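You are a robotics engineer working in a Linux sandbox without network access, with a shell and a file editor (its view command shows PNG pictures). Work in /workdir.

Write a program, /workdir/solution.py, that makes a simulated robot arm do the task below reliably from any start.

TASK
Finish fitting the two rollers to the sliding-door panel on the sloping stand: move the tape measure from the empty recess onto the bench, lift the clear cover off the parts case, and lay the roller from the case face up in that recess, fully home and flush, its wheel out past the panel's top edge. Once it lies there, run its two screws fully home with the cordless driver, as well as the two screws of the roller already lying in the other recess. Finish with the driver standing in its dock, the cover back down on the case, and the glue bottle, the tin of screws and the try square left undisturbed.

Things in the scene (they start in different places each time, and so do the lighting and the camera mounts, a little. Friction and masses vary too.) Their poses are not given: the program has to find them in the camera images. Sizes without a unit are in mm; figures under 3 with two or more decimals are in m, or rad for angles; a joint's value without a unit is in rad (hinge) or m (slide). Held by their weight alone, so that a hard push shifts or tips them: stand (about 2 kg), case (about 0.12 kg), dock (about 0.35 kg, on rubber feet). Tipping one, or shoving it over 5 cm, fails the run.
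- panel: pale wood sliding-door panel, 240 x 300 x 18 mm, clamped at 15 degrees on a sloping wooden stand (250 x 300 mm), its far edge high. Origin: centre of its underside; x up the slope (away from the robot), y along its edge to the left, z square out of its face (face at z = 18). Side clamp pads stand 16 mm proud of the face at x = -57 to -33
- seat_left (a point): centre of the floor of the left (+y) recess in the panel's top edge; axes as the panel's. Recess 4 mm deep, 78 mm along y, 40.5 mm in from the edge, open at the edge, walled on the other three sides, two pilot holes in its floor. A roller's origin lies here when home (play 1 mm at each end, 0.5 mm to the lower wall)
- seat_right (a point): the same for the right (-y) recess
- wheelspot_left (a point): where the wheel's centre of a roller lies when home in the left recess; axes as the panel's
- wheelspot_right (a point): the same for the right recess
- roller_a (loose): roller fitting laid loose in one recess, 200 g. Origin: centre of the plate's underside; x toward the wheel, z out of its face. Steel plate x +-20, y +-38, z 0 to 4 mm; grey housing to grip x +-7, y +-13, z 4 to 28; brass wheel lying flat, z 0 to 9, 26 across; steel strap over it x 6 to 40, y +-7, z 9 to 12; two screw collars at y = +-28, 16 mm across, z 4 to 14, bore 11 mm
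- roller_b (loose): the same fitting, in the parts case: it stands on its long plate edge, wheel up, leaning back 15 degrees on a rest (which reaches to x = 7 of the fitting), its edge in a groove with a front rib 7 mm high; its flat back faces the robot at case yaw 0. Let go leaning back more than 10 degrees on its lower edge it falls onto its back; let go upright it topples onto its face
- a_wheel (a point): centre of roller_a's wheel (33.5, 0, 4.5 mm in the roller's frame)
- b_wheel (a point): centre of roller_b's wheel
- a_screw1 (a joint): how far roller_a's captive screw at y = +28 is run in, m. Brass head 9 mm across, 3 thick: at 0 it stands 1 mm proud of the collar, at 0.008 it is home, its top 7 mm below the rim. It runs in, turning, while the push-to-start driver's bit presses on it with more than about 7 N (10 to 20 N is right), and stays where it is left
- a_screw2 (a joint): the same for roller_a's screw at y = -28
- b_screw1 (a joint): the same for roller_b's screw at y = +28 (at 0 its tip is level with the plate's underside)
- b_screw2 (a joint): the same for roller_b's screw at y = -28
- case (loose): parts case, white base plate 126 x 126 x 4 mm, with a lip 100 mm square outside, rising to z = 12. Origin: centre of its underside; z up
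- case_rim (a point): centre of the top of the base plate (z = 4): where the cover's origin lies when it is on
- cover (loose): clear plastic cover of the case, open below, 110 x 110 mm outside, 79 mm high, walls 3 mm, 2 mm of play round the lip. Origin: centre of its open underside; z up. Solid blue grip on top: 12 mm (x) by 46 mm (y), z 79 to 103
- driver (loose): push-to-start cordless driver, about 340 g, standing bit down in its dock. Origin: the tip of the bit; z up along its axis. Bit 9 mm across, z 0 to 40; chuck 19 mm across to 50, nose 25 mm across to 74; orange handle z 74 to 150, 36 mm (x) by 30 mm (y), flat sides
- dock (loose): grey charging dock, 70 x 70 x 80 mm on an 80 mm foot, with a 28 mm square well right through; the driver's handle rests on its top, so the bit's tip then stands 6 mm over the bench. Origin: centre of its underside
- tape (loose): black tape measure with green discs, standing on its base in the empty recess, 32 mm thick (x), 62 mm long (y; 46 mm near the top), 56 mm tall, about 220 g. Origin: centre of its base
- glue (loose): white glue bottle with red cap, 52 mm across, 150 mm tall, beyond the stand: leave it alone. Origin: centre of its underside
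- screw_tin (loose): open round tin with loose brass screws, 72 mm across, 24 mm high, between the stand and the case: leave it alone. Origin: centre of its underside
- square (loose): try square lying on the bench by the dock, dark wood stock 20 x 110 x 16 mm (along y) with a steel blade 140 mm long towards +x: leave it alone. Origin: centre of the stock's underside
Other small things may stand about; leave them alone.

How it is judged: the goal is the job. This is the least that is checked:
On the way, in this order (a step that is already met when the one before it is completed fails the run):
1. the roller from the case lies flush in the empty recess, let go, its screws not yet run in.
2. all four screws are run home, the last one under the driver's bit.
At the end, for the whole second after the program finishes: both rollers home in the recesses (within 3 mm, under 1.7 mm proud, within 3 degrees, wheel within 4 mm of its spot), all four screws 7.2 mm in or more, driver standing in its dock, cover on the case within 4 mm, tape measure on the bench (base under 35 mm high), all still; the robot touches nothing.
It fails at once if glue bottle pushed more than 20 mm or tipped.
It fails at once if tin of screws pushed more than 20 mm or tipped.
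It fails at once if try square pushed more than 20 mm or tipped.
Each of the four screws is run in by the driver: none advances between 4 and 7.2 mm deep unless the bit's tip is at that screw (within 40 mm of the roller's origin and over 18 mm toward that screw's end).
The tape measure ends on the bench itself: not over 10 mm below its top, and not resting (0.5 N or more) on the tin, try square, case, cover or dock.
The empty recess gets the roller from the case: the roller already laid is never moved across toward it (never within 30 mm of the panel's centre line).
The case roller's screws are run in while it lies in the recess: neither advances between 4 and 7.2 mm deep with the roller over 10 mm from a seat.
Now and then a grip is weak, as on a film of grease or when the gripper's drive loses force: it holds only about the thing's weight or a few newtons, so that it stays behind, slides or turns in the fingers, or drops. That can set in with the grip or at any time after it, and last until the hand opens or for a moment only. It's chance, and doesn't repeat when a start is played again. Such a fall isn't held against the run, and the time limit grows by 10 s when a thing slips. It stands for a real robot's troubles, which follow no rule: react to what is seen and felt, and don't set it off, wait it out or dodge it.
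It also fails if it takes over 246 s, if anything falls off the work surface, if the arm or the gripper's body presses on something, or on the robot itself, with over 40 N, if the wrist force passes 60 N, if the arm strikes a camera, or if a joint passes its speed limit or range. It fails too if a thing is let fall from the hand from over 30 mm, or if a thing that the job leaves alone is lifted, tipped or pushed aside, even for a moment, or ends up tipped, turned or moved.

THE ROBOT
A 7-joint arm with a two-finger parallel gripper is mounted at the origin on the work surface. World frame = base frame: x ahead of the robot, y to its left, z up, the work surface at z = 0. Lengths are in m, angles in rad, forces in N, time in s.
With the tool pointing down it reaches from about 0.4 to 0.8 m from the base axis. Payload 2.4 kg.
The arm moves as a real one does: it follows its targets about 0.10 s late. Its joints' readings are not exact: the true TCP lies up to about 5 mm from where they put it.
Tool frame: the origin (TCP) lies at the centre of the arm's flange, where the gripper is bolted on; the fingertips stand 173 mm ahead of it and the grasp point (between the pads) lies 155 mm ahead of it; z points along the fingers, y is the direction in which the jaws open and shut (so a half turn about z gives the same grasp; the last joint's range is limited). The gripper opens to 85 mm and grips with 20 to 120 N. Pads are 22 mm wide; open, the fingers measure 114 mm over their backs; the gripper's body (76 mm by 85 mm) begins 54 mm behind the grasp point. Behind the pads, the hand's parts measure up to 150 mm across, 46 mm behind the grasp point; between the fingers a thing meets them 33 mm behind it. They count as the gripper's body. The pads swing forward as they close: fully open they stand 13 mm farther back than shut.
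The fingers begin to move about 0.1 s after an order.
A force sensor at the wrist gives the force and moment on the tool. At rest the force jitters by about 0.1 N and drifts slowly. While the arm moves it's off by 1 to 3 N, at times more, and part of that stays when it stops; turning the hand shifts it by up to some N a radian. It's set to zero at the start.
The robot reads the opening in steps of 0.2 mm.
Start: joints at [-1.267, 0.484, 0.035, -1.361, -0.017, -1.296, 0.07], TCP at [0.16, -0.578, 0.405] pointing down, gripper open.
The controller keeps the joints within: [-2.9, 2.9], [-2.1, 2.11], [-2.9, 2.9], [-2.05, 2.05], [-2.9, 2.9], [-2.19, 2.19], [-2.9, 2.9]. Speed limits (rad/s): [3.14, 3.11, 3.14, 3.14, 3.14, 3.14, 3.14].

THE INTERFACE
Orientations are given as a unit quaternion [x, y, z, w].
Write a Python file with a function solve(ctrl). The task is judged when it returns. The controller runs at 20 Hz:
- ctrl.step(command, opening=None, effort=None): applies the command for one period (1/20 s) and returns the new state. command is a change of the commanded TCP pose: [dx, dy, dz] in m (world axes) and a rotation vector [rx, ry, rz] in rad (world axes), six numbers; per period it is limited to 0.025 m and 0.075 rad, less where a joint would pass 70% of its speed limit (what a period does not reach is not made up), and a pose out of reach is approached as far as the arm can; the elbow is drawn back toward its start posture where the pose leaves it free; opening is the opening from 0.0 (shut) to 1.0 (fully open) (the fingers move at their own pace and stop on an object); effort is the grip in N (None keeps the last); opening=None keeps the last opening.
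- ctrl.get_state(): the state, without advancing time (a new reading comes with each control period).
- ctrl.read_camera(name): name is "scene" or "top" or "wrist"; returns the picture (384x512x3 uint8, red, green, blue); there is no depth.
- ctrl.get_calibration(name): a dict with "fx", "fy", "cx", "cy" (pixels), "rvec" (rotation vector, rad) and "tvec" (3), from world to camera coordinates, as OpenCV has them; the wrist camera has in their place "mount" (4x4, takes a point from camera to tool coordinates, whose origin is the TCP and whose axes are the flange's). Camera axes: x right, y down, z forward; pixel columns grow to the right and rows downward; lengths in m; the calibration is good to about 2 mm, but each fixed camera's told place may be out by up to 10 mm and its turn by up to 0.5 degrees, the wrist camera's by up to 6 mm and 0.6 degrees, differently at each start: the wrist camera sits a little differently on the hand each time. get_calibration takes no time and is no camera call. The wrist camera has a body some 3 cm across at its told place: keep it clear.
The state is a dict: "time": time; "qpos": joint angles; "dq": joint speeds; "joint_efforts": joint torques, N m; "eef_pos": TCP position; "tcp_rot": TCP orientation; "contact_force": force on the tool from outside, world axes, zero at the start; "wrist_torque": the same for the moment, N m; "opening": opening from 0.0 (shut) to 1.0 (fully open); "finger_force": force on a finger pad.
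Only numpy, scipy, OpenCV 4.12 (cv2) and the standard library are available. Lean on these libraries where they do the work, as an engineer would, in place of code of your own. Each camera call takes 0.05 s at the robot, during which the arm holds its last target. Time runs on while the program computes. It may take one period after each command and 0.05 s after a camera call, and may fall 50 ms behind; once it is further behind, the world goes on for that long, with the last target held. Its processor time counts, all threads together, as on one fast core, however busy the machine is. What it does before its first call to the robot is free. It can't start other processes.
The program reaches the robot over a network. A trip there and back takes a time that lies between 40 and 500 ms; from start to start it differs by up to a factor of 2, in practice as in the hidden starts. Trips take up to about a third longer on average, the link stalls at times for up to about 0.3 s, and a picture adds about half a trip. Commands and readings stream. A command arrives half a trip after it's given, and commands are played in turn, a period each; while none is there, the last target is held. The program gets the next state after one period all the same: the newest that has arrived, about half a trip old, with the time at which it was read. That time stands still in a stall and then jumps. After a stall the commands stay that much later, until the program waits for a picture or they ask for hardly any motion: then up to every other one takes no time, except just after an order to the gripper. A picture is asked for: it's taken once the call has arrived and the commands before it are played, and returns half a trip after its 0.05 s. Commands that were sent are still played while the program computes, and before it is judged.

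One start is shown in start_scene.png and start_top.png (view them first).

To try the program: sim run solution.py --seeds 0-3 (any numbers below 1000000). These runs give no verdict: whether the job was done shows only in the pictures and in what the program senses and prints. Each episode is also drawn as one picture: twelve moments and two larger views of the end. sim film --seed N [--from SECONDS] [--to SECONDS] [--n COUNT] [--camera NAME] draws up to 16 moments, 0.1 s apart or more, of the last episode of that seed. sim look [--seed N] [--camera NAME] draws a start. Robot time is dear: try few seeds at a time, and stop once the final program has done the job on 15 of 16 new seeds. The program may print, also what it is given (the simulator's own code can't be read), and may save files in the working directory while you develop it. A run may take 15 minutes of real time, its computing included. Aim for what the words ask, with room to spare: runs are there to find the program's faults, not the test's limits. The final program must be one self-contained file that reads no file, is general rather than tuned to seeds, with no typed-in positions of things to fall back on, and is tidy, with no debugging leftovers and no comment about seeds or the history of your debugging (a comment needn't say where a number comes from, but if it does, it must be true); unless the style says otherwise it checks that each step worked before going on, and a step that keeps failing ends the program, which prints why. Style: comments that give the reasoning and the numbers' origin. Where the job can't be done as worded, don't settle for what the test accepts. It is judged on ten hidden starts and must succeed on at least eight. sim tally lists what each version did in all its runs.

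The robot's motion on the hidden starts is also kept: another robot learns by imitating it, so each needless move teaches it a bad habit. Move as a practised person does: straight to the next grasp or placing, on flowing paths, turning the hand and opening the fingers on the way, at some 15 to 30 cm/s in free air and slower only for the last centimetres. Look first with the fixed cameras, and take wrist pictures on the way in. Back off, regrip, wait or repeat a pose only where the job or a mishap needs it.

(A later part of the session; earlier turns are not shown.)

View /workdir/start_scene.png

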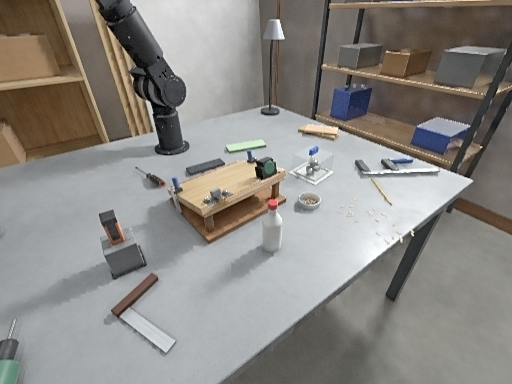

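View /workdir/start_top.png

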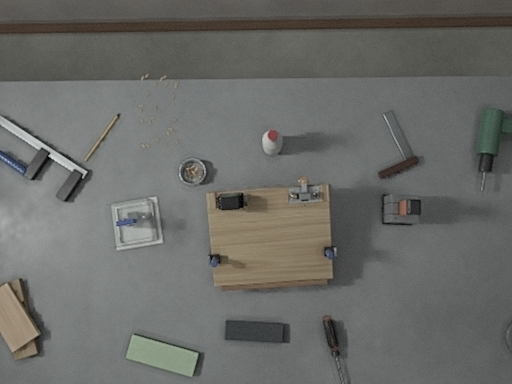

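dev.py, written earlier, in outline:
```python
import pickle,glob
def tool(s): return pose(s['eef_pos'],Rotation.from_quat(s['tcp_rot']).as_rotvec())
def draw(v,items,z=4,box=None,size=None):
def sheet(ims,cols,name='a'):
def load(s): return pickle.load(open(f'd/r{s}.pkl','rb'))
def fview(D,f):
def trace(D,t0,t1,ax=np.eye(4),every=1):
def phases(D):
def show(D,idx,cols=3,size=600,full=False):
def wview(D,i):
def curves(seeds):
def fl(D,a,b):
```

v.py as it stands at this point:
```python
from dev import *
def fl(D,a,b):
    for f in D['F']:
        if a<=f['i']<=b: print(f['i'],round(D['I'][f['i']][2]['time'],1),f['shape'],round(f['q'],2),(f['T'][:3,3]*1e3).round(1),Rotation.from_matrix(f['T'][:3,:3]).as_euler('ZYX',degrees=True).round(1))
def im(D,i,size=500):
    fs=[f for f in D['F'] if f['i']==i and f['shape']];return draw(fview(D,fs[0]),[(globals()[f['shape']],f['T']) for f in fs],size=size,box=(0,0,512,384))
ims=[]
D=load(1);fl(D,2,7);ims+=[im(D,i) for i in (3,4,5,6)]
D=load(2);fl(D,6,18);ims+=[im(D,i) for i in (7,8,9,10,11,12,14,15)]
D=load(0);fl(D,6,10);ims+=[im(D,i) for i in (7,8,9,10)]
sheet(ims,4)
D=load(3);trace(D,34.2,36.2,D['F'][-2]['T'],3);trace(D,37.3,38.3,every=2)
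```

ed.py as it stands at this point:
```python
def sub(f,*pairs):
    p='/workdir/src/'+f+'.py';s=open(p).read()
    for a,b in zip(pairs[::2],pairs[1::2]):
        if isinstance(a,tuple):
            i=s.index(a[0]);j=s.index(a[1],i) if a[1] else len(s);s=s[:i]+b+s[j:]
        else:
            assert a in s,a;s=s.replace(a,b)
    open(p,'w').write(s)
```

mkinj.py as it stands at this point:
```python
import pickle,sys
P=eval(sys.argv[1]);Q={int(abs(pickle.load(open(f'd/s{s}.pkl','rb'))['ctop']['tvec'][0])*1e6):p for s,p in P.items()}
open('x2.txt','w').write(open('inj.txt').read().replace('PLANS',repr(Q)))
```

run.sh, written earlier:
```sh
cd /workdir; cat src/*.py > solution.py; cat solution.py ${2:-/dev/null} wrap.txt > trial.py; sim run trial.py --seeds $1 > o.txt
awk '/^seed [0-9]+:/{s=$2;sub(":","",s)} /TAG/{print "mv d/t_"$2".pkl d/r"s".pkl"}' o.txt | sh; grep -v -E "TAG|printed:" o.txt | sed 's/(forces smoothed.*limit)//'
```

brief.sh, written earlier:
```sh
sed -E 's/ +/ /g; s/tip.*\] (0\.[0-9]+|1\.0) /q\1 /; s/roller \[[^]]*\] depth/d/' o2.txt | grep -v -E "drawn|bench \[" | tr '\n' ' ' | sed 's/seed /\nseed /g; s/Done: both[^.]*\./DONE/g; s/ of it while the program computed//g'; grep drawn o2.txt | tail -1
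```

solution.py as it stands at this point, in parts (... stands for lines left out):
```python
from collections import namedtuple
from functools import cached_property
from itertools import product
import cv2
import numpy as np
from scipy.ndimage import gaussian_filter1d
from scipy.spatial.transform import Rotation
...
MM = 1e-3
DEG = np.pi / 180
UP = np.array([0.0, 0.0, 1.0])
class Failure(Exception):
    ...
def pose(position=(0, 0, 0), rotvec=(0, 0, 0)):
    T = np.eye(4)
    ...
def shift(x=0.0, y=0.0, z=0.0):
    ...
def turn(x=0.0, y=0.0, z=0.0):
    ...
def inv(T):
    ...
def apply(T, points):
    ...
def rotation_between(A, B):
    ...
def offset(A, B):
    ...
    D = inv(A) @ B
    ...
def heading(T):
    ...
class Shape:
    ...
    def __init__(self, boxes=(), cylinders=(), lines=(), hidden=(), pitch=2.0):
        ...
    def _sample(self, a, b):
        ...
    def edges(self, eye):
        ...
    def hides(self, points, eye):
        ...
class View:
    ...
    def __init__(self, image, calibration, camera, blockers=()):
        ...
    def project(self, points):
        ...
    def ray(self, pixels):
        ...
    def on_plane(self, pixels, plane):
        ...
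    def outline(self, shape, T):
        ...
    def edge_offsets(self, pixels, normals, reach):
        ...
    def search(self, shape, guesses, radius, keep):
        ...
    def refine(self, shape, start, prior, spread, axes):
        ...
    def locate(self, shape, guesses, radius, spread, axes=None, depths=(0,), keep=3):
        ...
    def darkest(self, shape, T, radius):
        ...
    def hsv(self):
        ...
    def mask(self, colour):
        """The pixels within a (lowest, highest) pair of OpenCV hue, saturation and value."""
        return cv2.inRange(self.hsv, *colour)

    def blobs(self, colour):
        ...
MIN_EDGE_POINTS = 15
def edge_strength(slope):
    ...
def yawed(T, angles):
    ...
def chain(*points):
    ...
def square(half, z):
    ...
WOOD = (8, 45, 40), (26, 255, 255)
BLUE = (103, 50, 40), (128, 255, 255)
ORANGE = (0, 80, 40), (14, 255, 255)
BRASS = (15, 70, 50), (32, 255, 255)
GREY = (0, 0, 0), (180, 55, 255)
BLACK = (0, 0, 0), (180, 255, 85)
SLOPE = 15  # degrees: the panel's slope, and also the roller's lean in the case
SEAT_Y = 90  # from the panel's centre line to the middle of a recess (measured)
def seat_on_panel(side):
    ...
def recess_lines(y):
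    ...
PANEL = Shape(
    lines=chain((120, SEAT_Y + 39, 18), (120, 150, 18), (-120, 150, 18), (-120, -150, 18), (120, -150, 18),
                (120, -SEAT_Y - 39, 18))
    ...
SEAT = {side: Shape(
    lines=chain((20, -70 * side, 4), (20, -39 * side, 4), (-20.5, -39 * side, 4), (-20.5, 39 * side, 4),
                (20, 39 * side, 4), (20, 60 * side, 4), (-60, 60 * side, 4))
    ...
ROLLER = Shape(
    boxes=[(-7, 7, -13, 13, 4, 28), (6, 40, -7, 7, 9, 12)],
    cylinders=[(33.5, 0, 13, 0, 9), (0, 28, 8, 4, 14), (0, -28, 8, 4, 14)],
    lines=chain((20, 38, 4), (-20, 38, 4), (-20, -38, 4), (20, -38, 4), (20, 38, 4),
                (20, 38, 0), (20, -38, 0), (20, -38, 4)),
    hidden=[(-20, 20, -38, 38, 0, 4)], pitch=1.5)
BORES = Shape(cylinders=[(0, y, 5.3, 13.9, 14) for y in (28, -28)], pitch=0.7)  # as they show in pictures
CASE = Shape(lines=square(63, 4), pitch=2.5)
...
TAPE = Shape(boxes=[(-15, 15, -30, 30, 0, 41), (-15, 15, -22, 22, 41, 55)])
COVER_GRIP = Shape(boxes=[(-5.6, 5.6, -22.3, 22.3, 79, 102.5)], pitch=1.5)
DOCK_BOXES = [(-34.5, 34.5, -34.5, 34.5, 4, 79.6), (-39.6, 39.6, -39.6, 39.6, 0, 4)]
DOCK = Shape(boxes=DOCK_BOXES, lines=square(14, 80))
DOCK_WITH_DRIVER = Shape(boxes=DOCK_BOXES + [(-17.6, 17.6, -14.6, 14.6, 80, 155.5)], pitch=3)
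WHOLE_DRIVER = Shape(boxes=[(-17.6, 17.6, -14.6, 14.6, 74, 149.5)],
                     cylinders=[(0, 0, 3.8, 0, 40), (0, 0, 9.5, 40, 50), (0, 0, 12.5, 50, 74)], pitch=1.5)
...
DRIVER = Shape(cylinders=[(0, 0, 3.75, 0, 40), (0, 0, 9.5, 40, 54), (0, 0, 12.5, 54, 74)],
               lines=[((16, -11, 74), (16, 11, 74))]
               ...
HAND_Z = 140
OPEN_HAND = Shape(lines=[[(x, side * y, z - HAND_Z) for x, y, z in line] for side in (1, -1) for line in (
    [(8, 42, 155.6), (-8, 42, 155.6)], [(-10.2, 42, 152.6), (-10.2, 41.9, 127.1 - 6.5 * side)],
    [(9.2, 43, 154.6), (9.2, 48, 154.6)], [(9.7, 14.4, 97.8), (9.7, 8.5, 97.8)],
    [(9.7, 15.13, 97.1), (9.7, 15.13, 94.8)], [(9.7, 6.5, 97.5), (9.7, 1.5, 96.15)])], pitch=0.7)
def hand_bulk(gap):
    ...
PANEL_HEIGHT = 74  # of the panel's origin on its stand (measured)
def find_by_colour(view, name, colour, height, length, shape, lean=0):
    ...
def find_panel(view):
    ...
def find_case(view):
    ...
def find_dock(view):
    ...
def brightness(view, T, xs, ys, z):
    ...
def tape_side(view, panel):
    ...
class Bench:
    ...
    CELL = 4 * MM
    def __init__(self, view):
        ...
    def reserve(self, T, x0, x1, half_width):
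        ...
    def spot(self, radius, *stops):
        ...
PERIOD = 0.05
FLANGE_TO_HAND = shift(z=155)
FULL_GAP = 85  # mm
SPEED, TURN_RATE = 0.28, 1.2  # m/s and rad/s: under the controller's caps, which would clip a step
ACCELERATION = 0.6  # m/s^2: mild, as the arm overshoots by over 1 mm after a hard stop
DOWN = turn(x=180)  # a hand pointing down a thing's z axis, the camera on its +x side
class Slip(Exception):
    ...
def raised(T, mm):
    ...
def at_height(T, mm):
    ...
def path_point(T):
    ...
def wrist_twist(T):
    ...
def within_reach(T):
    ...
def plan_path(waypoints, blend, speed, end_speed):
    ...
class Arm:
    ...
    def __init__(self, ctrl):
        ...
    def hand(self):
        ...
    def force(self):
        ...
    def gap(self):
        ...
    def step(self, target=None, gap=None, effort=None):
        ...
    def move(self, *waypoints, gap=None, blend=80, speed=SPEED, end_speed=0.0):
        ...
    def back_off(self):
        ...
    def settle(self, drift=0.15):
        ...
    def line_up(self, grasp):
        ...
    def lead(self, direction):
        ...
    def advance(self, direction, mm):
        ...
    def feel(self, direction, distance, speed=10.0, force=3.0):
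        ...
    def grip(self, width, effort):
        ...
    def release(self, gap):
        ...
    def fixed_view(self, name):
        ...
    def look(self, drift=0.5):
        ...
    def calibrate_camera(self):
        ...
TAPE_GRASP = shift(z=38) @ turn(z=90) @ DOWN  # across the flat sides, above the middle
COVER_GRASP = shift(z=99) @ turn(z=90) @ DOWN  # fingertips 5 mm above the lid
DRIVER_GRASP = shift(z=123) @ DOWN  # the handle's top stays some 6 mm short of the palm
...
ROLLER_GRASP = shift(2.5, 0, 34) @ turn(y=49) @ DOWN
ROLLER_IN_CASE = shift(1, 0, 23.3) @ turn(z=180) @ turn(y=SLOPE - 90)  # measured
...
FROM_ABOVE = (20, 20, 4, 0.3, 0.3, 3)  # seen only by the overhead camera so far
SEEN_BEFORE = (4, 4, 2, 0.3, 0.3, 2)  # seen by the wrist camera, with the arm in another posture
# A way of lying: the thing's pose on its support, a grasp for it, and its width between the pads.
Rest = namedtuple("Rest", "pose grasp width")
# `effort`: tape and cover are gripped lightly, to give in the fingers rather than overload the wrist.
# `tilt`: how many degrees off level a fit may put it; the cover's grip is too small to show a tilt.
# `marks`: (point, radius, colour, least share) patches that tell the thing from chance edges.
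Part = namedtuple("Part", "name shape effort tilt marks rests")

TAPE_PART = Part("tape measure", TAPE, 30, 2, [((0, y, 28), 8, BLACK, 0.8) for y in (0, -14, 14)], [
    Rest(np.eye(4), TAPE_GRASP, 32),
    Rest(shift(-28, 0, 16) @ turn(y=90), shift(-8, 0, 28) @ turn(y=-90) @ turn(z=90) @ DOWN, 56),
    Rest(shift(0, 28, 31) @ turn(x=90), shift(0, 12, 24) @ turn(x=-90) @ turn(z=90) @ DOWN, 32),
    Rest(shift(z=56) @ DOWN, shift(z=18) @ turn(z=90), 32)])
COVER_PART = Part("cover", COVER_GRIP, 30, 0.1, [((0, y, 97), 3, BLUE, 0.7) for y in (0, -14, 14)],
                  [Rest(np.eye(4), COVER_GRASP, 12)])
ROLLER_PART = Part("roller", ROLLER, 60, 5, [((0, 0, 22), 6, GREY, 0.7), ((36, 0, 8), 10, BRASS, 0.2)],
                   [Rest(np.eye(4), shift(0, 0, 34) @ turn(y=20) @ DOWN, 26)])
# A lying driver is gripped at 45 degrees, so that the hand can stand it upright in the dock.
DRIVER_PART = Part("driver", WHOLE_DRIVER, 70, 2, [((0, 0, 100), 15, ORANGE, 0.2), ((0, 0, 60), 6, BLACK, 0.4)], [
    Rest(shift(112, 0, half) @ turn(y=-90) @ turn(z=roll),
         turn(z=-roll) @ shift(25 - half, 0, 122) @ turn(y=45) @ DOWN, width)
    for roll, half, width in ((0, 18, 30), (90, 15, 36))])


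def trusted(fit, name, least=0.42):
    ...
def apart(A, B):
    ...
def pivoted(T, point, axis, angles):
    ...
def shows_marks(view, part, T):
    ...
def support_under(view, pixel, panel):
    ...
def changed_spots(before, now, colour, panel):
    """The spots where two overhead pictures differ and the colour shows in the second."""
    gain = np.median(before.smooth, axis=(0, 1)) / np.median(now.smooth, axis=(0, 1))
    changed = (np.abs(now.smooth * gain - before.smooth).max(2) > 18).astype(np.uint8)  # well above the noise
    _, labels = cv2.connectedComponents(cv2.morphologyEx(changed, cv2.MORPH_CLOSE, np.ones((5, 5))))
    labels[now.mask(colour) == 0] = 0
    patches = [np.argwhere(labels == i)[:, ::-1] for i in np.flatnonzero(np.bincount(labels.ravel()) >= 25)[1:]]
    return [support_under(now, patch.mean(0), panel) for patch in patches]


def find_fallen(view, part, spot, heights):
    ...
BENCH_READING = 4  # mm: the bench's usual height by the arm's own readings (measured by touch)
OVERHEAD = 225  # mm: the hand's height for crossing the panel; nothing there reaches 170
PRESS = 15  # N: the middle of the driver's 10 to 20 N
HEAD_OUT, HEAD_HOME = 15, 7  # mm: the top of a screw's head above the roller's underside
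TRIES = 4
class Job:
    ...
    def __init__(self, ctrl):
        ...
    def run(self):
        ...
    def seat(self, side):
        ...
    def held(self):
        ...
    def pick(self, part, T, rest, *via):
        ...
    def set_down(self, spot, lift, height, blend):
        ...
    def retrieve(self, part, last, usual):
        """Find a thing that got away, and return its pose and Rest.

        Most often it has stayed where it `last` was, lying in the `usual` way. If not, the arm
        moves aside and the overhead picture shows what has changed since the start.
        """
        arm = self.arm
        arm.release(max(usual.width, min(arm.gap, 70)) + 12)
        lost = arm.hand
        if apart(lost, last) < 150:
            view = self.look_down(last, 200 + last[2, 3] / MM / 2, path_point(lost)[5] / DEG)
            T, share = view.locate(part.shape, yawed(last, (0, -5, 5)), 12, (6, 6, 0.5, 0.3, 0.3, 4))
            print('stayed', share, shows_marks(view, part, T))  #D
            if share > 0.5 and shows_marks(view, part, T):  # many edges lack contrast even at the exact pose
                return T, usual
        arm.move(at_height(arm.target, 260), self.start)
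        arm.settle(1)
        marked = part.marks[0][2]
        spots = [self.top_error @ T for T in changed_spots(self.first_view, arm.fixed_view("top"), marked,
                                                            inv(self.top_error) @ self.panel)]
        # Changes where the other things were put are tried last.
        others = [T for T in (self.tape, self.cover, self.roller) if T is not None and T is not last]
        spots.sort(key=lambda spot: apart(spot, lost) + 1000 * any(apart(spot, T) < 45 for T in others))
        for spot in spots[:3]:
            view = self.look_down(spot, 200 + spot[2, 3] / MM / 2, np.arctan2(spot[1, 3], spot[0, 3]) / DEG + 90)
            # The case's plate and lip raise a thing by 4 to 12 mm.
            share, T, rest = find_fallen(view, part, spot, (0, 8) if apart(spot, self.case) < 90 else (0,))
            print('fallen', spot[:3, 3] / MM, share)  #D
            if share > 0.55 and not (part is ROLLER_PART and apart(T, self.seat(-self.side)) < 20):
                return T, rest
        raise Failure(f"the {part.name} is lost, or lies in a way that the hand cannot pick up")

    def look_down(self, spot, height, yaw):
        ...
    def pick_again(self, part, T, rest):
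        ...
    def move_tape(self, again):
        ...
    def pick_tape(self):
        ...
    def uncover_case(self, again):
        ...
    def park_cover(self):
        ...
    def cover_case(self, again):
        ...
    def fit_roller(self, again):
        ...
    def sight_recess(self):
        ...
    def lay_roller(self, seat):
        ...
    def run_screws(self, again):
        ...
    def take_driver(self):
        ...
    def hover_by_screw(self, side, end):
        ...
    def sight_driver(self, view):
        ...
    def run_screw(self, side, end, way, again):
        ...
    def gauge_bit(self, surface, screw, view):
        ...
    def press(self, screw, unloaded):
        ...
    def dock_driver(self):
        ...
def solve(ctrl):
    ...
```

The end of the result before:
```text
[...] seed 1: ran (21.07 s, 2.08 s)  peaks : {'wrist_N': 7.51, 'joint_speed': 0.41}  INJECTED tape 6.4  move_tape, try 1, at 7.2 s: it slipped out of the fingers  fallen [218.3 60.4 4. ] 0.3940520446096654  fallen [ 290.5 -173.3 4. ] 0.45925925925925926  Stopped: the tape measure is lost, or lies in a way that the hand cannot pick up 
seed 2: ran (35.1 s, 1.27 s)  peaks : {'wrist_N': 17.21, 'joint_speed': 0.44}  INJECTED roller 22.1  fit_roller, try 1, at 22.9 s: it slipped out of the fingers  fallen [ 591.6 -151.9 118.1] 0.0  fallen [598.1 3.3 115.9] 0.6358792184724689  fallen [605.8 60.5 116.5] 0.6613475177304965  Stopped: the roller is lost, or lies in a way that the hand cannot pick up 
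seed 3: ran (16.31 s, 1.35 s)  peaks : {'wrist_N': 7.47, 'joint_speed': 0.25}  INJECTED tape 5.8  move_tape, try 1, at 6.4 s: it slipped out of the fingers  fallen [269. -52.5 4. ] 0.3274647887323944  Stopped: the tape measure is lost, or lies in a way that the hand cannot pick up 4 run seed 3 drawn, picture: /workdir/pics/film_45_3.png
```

```bash
cd /workdir; export OPENBLAS_NUM_THREADS=1; for s in 0 1 2 3; do cp d/r$s.pkl d/ri$s.pkl; done; cat > v.py <<'E'
from dev import *
ims=[]
for s in range(4):
    D=load(s);k=[i for i,x in enumerate(D['I']) if x[0]=='top'][1];a,b=D['I'][0][1],D['I'][k][1]
    d=np.abs(cv2.GaussianBlur(a.astype('f')-b,(0,0),.7)).max(2);ims+=[b,np.dstack([np.clip(d*7,0,255)]*3).astype('u1'),D['I'][k+1][1]]
sheet(ims,3)
E
python3 v.py
```

View /workdir/pics/a.png

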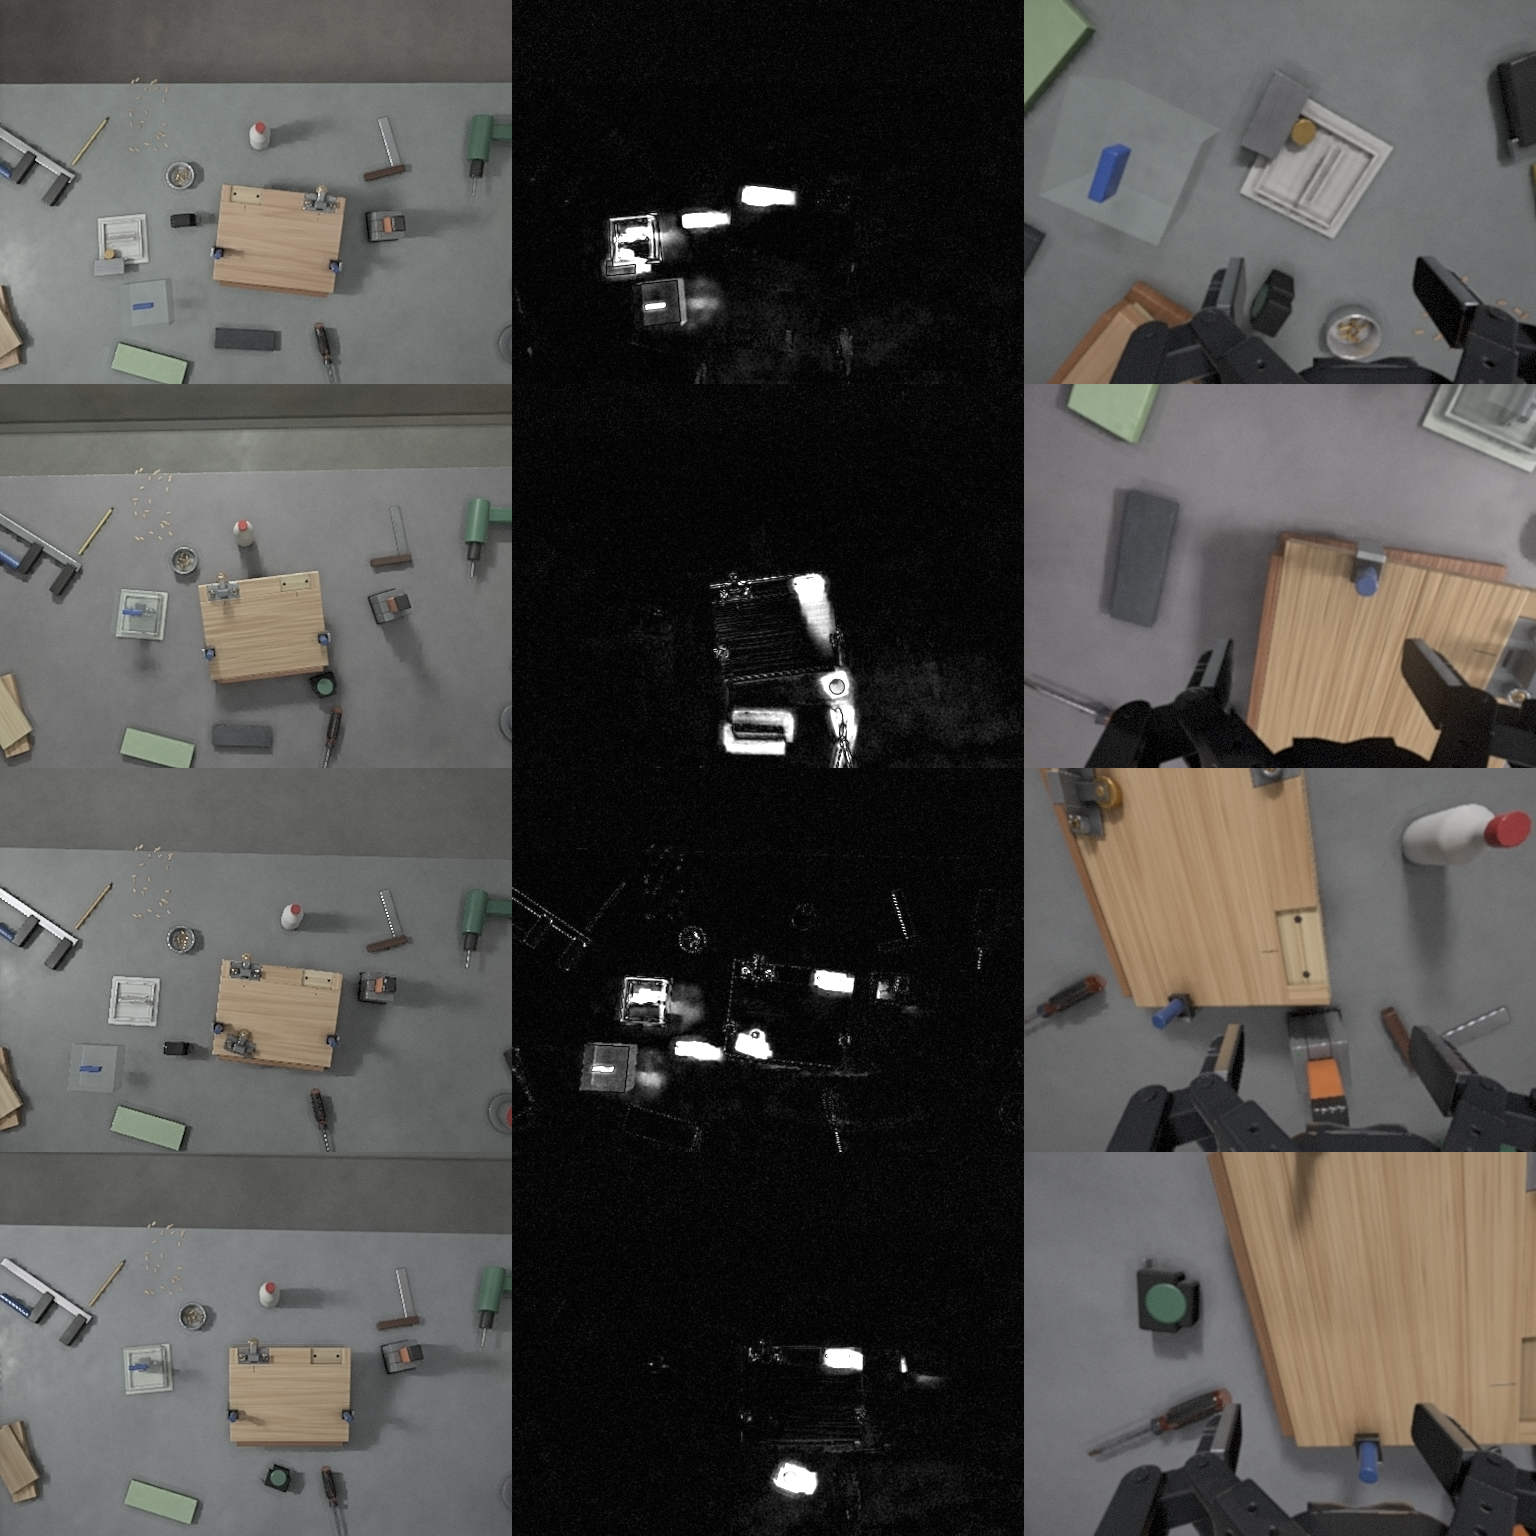

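```bash
cd /workdir; export OPENBLAS_NUM_THREADS=1; python3 - <<'E'
from ed import sub
sub('b_models',("WOOD = ","\nSLOPE ="),'''WOOD = [((8, 45, 40), (26, 255, 255))]
BLUE = [((103, 50, 40), (128, 255, 255))]
ORANGE = [((0, 80, 40), (14, 255, 255))]
BRASS = [((13, 70, 50), (32, 255, 255))]
GREY = [((0, 0, 0), (180, 55, 255))]
BLACK = [((0, 0, 0), (180, 255, 85))]
GREEN = [((50, 40, 0), (95, 255, 150))]
''')
sub('a_fit',"within a (lowest, highest) pair of","within any of the colour's (lowest, highest) pairs of","cv2.inRange(self.hsv, *colour)","np.maximum.reduce([cv2.inRange(self.hsv, *limits) for limits in colour])")
sub('e_job',"8, BLACK, 0.8)","8, BLACK + GREEN, 0.75)","6, BLACK, 0.4)","6, GREY + BLACK, 0.5)",
"max(2) > 18).astype(np.uint8)  # well above the noise\n","max(2) > 22).astype(np.uint8)  # well above the noise\n    changed = cv2.morphologyEx(changed, cv2.MORPH_OPEN, np.ones((3, 3)))  # edges flicker as the camera shakes\n",
'''        # Changes where the other things were put are tried last.
        others = [T for T in (self.tape, self.cover, self.roller) if T is not None and T is not last]
''','''        # Nearest first; changes that the job itself has made count as farther off.
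        others = [T for T in (self.tape, self.cover, self.case, self.seat(self.side)) if T is not None]
''',"1000 * any","300 * any","spots[:3]","spots[:5]")
E
cat > v.py <<'E'
from dev import *
for s,part in enumerate((ROLLER_PART,TAPE_PART,ROLLER_PART,TAPE_PART)):
    D=load(f'i{s}');k=[i for i,x in enumerate(D['I']) if x[0]=='top'][1];c=D['cal']['top'];V=lambda i:View(D['I'][i][1],c,inv(pose(c['tvec'],c['rvec'])))
    S=changed_spots(V(0),V(k),part.marks[0][2],D['F'][1]['T']);print([(T[:3,3]*1e3).astype(int).tolist() for T in S])
    if s%2:
        for i in range(k+1,len(D['I'])):
            for T in S: r=find_fallen(wview(D,i)[0],part,T,(0,));print(i,round(r[0],2),r[2] and (r[2].width,r[1][:3,3]))
E
python3 v.py; python3 mkinj.py "{0:dict(driver=[12]),1:dict(driver=[1.3]),2:dict(cover=[None,.8],roller=[2.2]),3:dict(tape=[.6],driver=[.3])}"; sh run.sh 0-3 x2.txt > o2.txt; sh brief.sh
```

```text
[[632, 26, 117], [578, 177, 4], [515, 348, 4], [363, 190, 4]]
[[311, -154, 4], [205, 79, 4], [162, -148, 4]]
4 0.0 None
4 0.41 (56, array([0.27, 0.11, 0.02]))
4 0.0 None
5 0.69 (56, array([ 0.39, -0.15,  0.02]))
5 0.0 None
5 0.3 (32, array([ 0.22, -0.18,  0.06]))
[[599, -144, 118], [547, 320, 4], [573, -295, 4], [521, 259, 4], [426, 50, 67], [410, 191, 4], [338, 313, 4]]
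[[269, -50, 4]]
4 0.49 (56, array([ 0.26, -0.02,  0.02]))

seed 0: ran (53.67 s, 1.17 s)  peaks : {'wrist_N': 17.59, 'joint_speed': 0.71}  held [-0.3 -0.7 -0.8] [-0.4 0.1 -0.1] 0.65  seat [-2.7 -0.9 2.6] [-0. 0. -0.8]  floor True [ 1.9 -0. -0.7]  laid [-0.6 -0.2] [ 0.5 -0.7 -0.6]  q0.91 touch [ 0.2 -0. 0.7] d 7.92  q0.91 d 8.12  INJECTED driver 42.0  run_screws, try 1, at 42.7 s: it slipped out of the fingers  fallen [282.4 161. 4. ] 0.5257731958762887  Stopped: the driver is lost, or lies in a way that the hand cannot pick up 
seed 1: ran (40.91 s, 1.05 s)  peaks : {'wrist_N': 8.63, 'joint_speed': 0.44}  held [-2. -0.3 0.8] [0.6 0.5 0.1] 0.64  seat [-3.5 2.1 2.2] [-0.1 -0. -0.3]  floor True [ 2.4 -0.1 -0.8]  laid [-0.3 -0.2] [ 0.1 -0.3 0.4]  INJECTED driver 31.4  run_screws, try 1, at 32.1 s: it slipped out of the fingers  fallen [ 502. -259.9 4. ] 0.6950146627565983  Stopped: the driver has fallen where the arm cannot grip it 
seed 2: ran (31.34 s, 0.27 s)  peaks : {'wrist_N': 11.94, 'joint_speed': 0.71}  uncover_case, try 1, at 12.3 s: it slipped out of the fingers  stayed 0.6666666666666666 True  again [-0. -0. -0.]  INJECTED cover 18.8  uncover_case, try 2, at 19.7 s: it slipped out of the fingers  fallen [330. 341.8 4. ] 0.2578125  Stopped: the cover is lost, or lies in a way that the hand cannot pick up 
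seed 3: ran (15.52 s, 1.21 s)  peaks : {'wrist_N': 7.66, 'joint_speed': 0.27}  INJECTED tape 5.8  move_tape, try 1, at 6.4 s: it slipped out of the fingers  fallen [ 163. -199.7 4. ] 0.4921259842519685  Stopped: the tape measure is lost, or lies in a way that the hand cannot pick up 4 run seed 3 drawn, picture: /workdir/pics/film_49_3.png
```

```bash
cd /workdir; export OPENBLAS_NUM_THREADS=1; for s in 0 1 2 3; do cp d/r$s.pkl d/rj$s.pkl; done; cat > v.py <<'E'
from dev import *
ims=[]
for s,part in enumerate((DRIVER_PART,DRIVER_PART,COVER_PART,TAPE_PART)):
    D=load(f'j{s}');k=[i for i,x in enumerate(D['I']) if x[0]=='top'][1];c=D['cal']['top'];V=lambda i:View(D['I'][i][1],c,inv(pose(c['tvec'],c['rvec'])))
    S=changed_spots(V(0),V(k),part.marks[0][2],D['F'][1]['T']);v=wview(D,k+1)[0];r=find_fallen(v,part,S[0],(0,))
    ims+=[D['I'][k][1],draw(v,[(part.shape,r[1])],1,(0,0,512,384))];H=r[1]@r[2].grasp;print(r[0],wrist_twist(H),np.linalg.norm((H@shift(z=-296))[:3,3]/MM-268*UP))
    j=max(D['L'],key=lambda l:abs(l[2]['dq']).max());print(j[2]['time'],j[3],j[2]['dq'])
sheet(ims,4);trace(load('j2'),11.4,12.4,every=3)
E
python3 v.py
```

View /workdir/pics/a.png

```text
0.5232876712328767 -94.90945789360963 409.53891534182713
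48.3917 _step<move [ 2.22 -0.01 -1.36 -0.   -0.06  0.01 -0.07]
0.6920821114369502 8.389917166337746 334.40201411140544
16.4417 _step<move [-0.57  0.26  0.33  0.48  0.04 -0.47 -1.38]
0.3252032520325203 169.08596424820377 490.7690667995501
26.5083 _step<move [ 2.22 -0.09 -1.45  0.   -0.15 -0.02  0.29]
0.49606299212598426 163.8085222553932 308.1815841138329
11.4083 _step<move [ 0.09 -0.31  0.24 -0.44 -0.15  0.16 -0.84]
11.52 _step<grip cmd [0.1 0.1 0.1] pos [0. 0. 0.] F [-0.7  0.4 -0.1] g 31.4 0
11.67 _step<grip cmd [0.1 0.1 0.1] pos [-0.15 -0.06  0.18] F [1.2 2.1 0.6] g 11.3 34
11.82 _step<move cmd [0.1 0.1 0.7] pos [-0.29 -0.15  0.16] F [-0.2  0.3  0.1] g 11.3 34
11.97 _step<move cmd [0.1 0.1 7.5] pos [-0.09 -0.06  0.61] F [-0.5  0.7 -0.5] g 11.7 10
12.12 _step<move cmd [ 0.1  0.1 26.9] pos [-0.2  -0.04  6.4 ] F [-0.3  0.5 -2.3] g 11.7 8
12.27 _step<move cmd [ 0.   0.1 58.7] pos [-0.16  0.07 27.34] F [ 0.2 -0.7 -0.3] g 6.8 0
```

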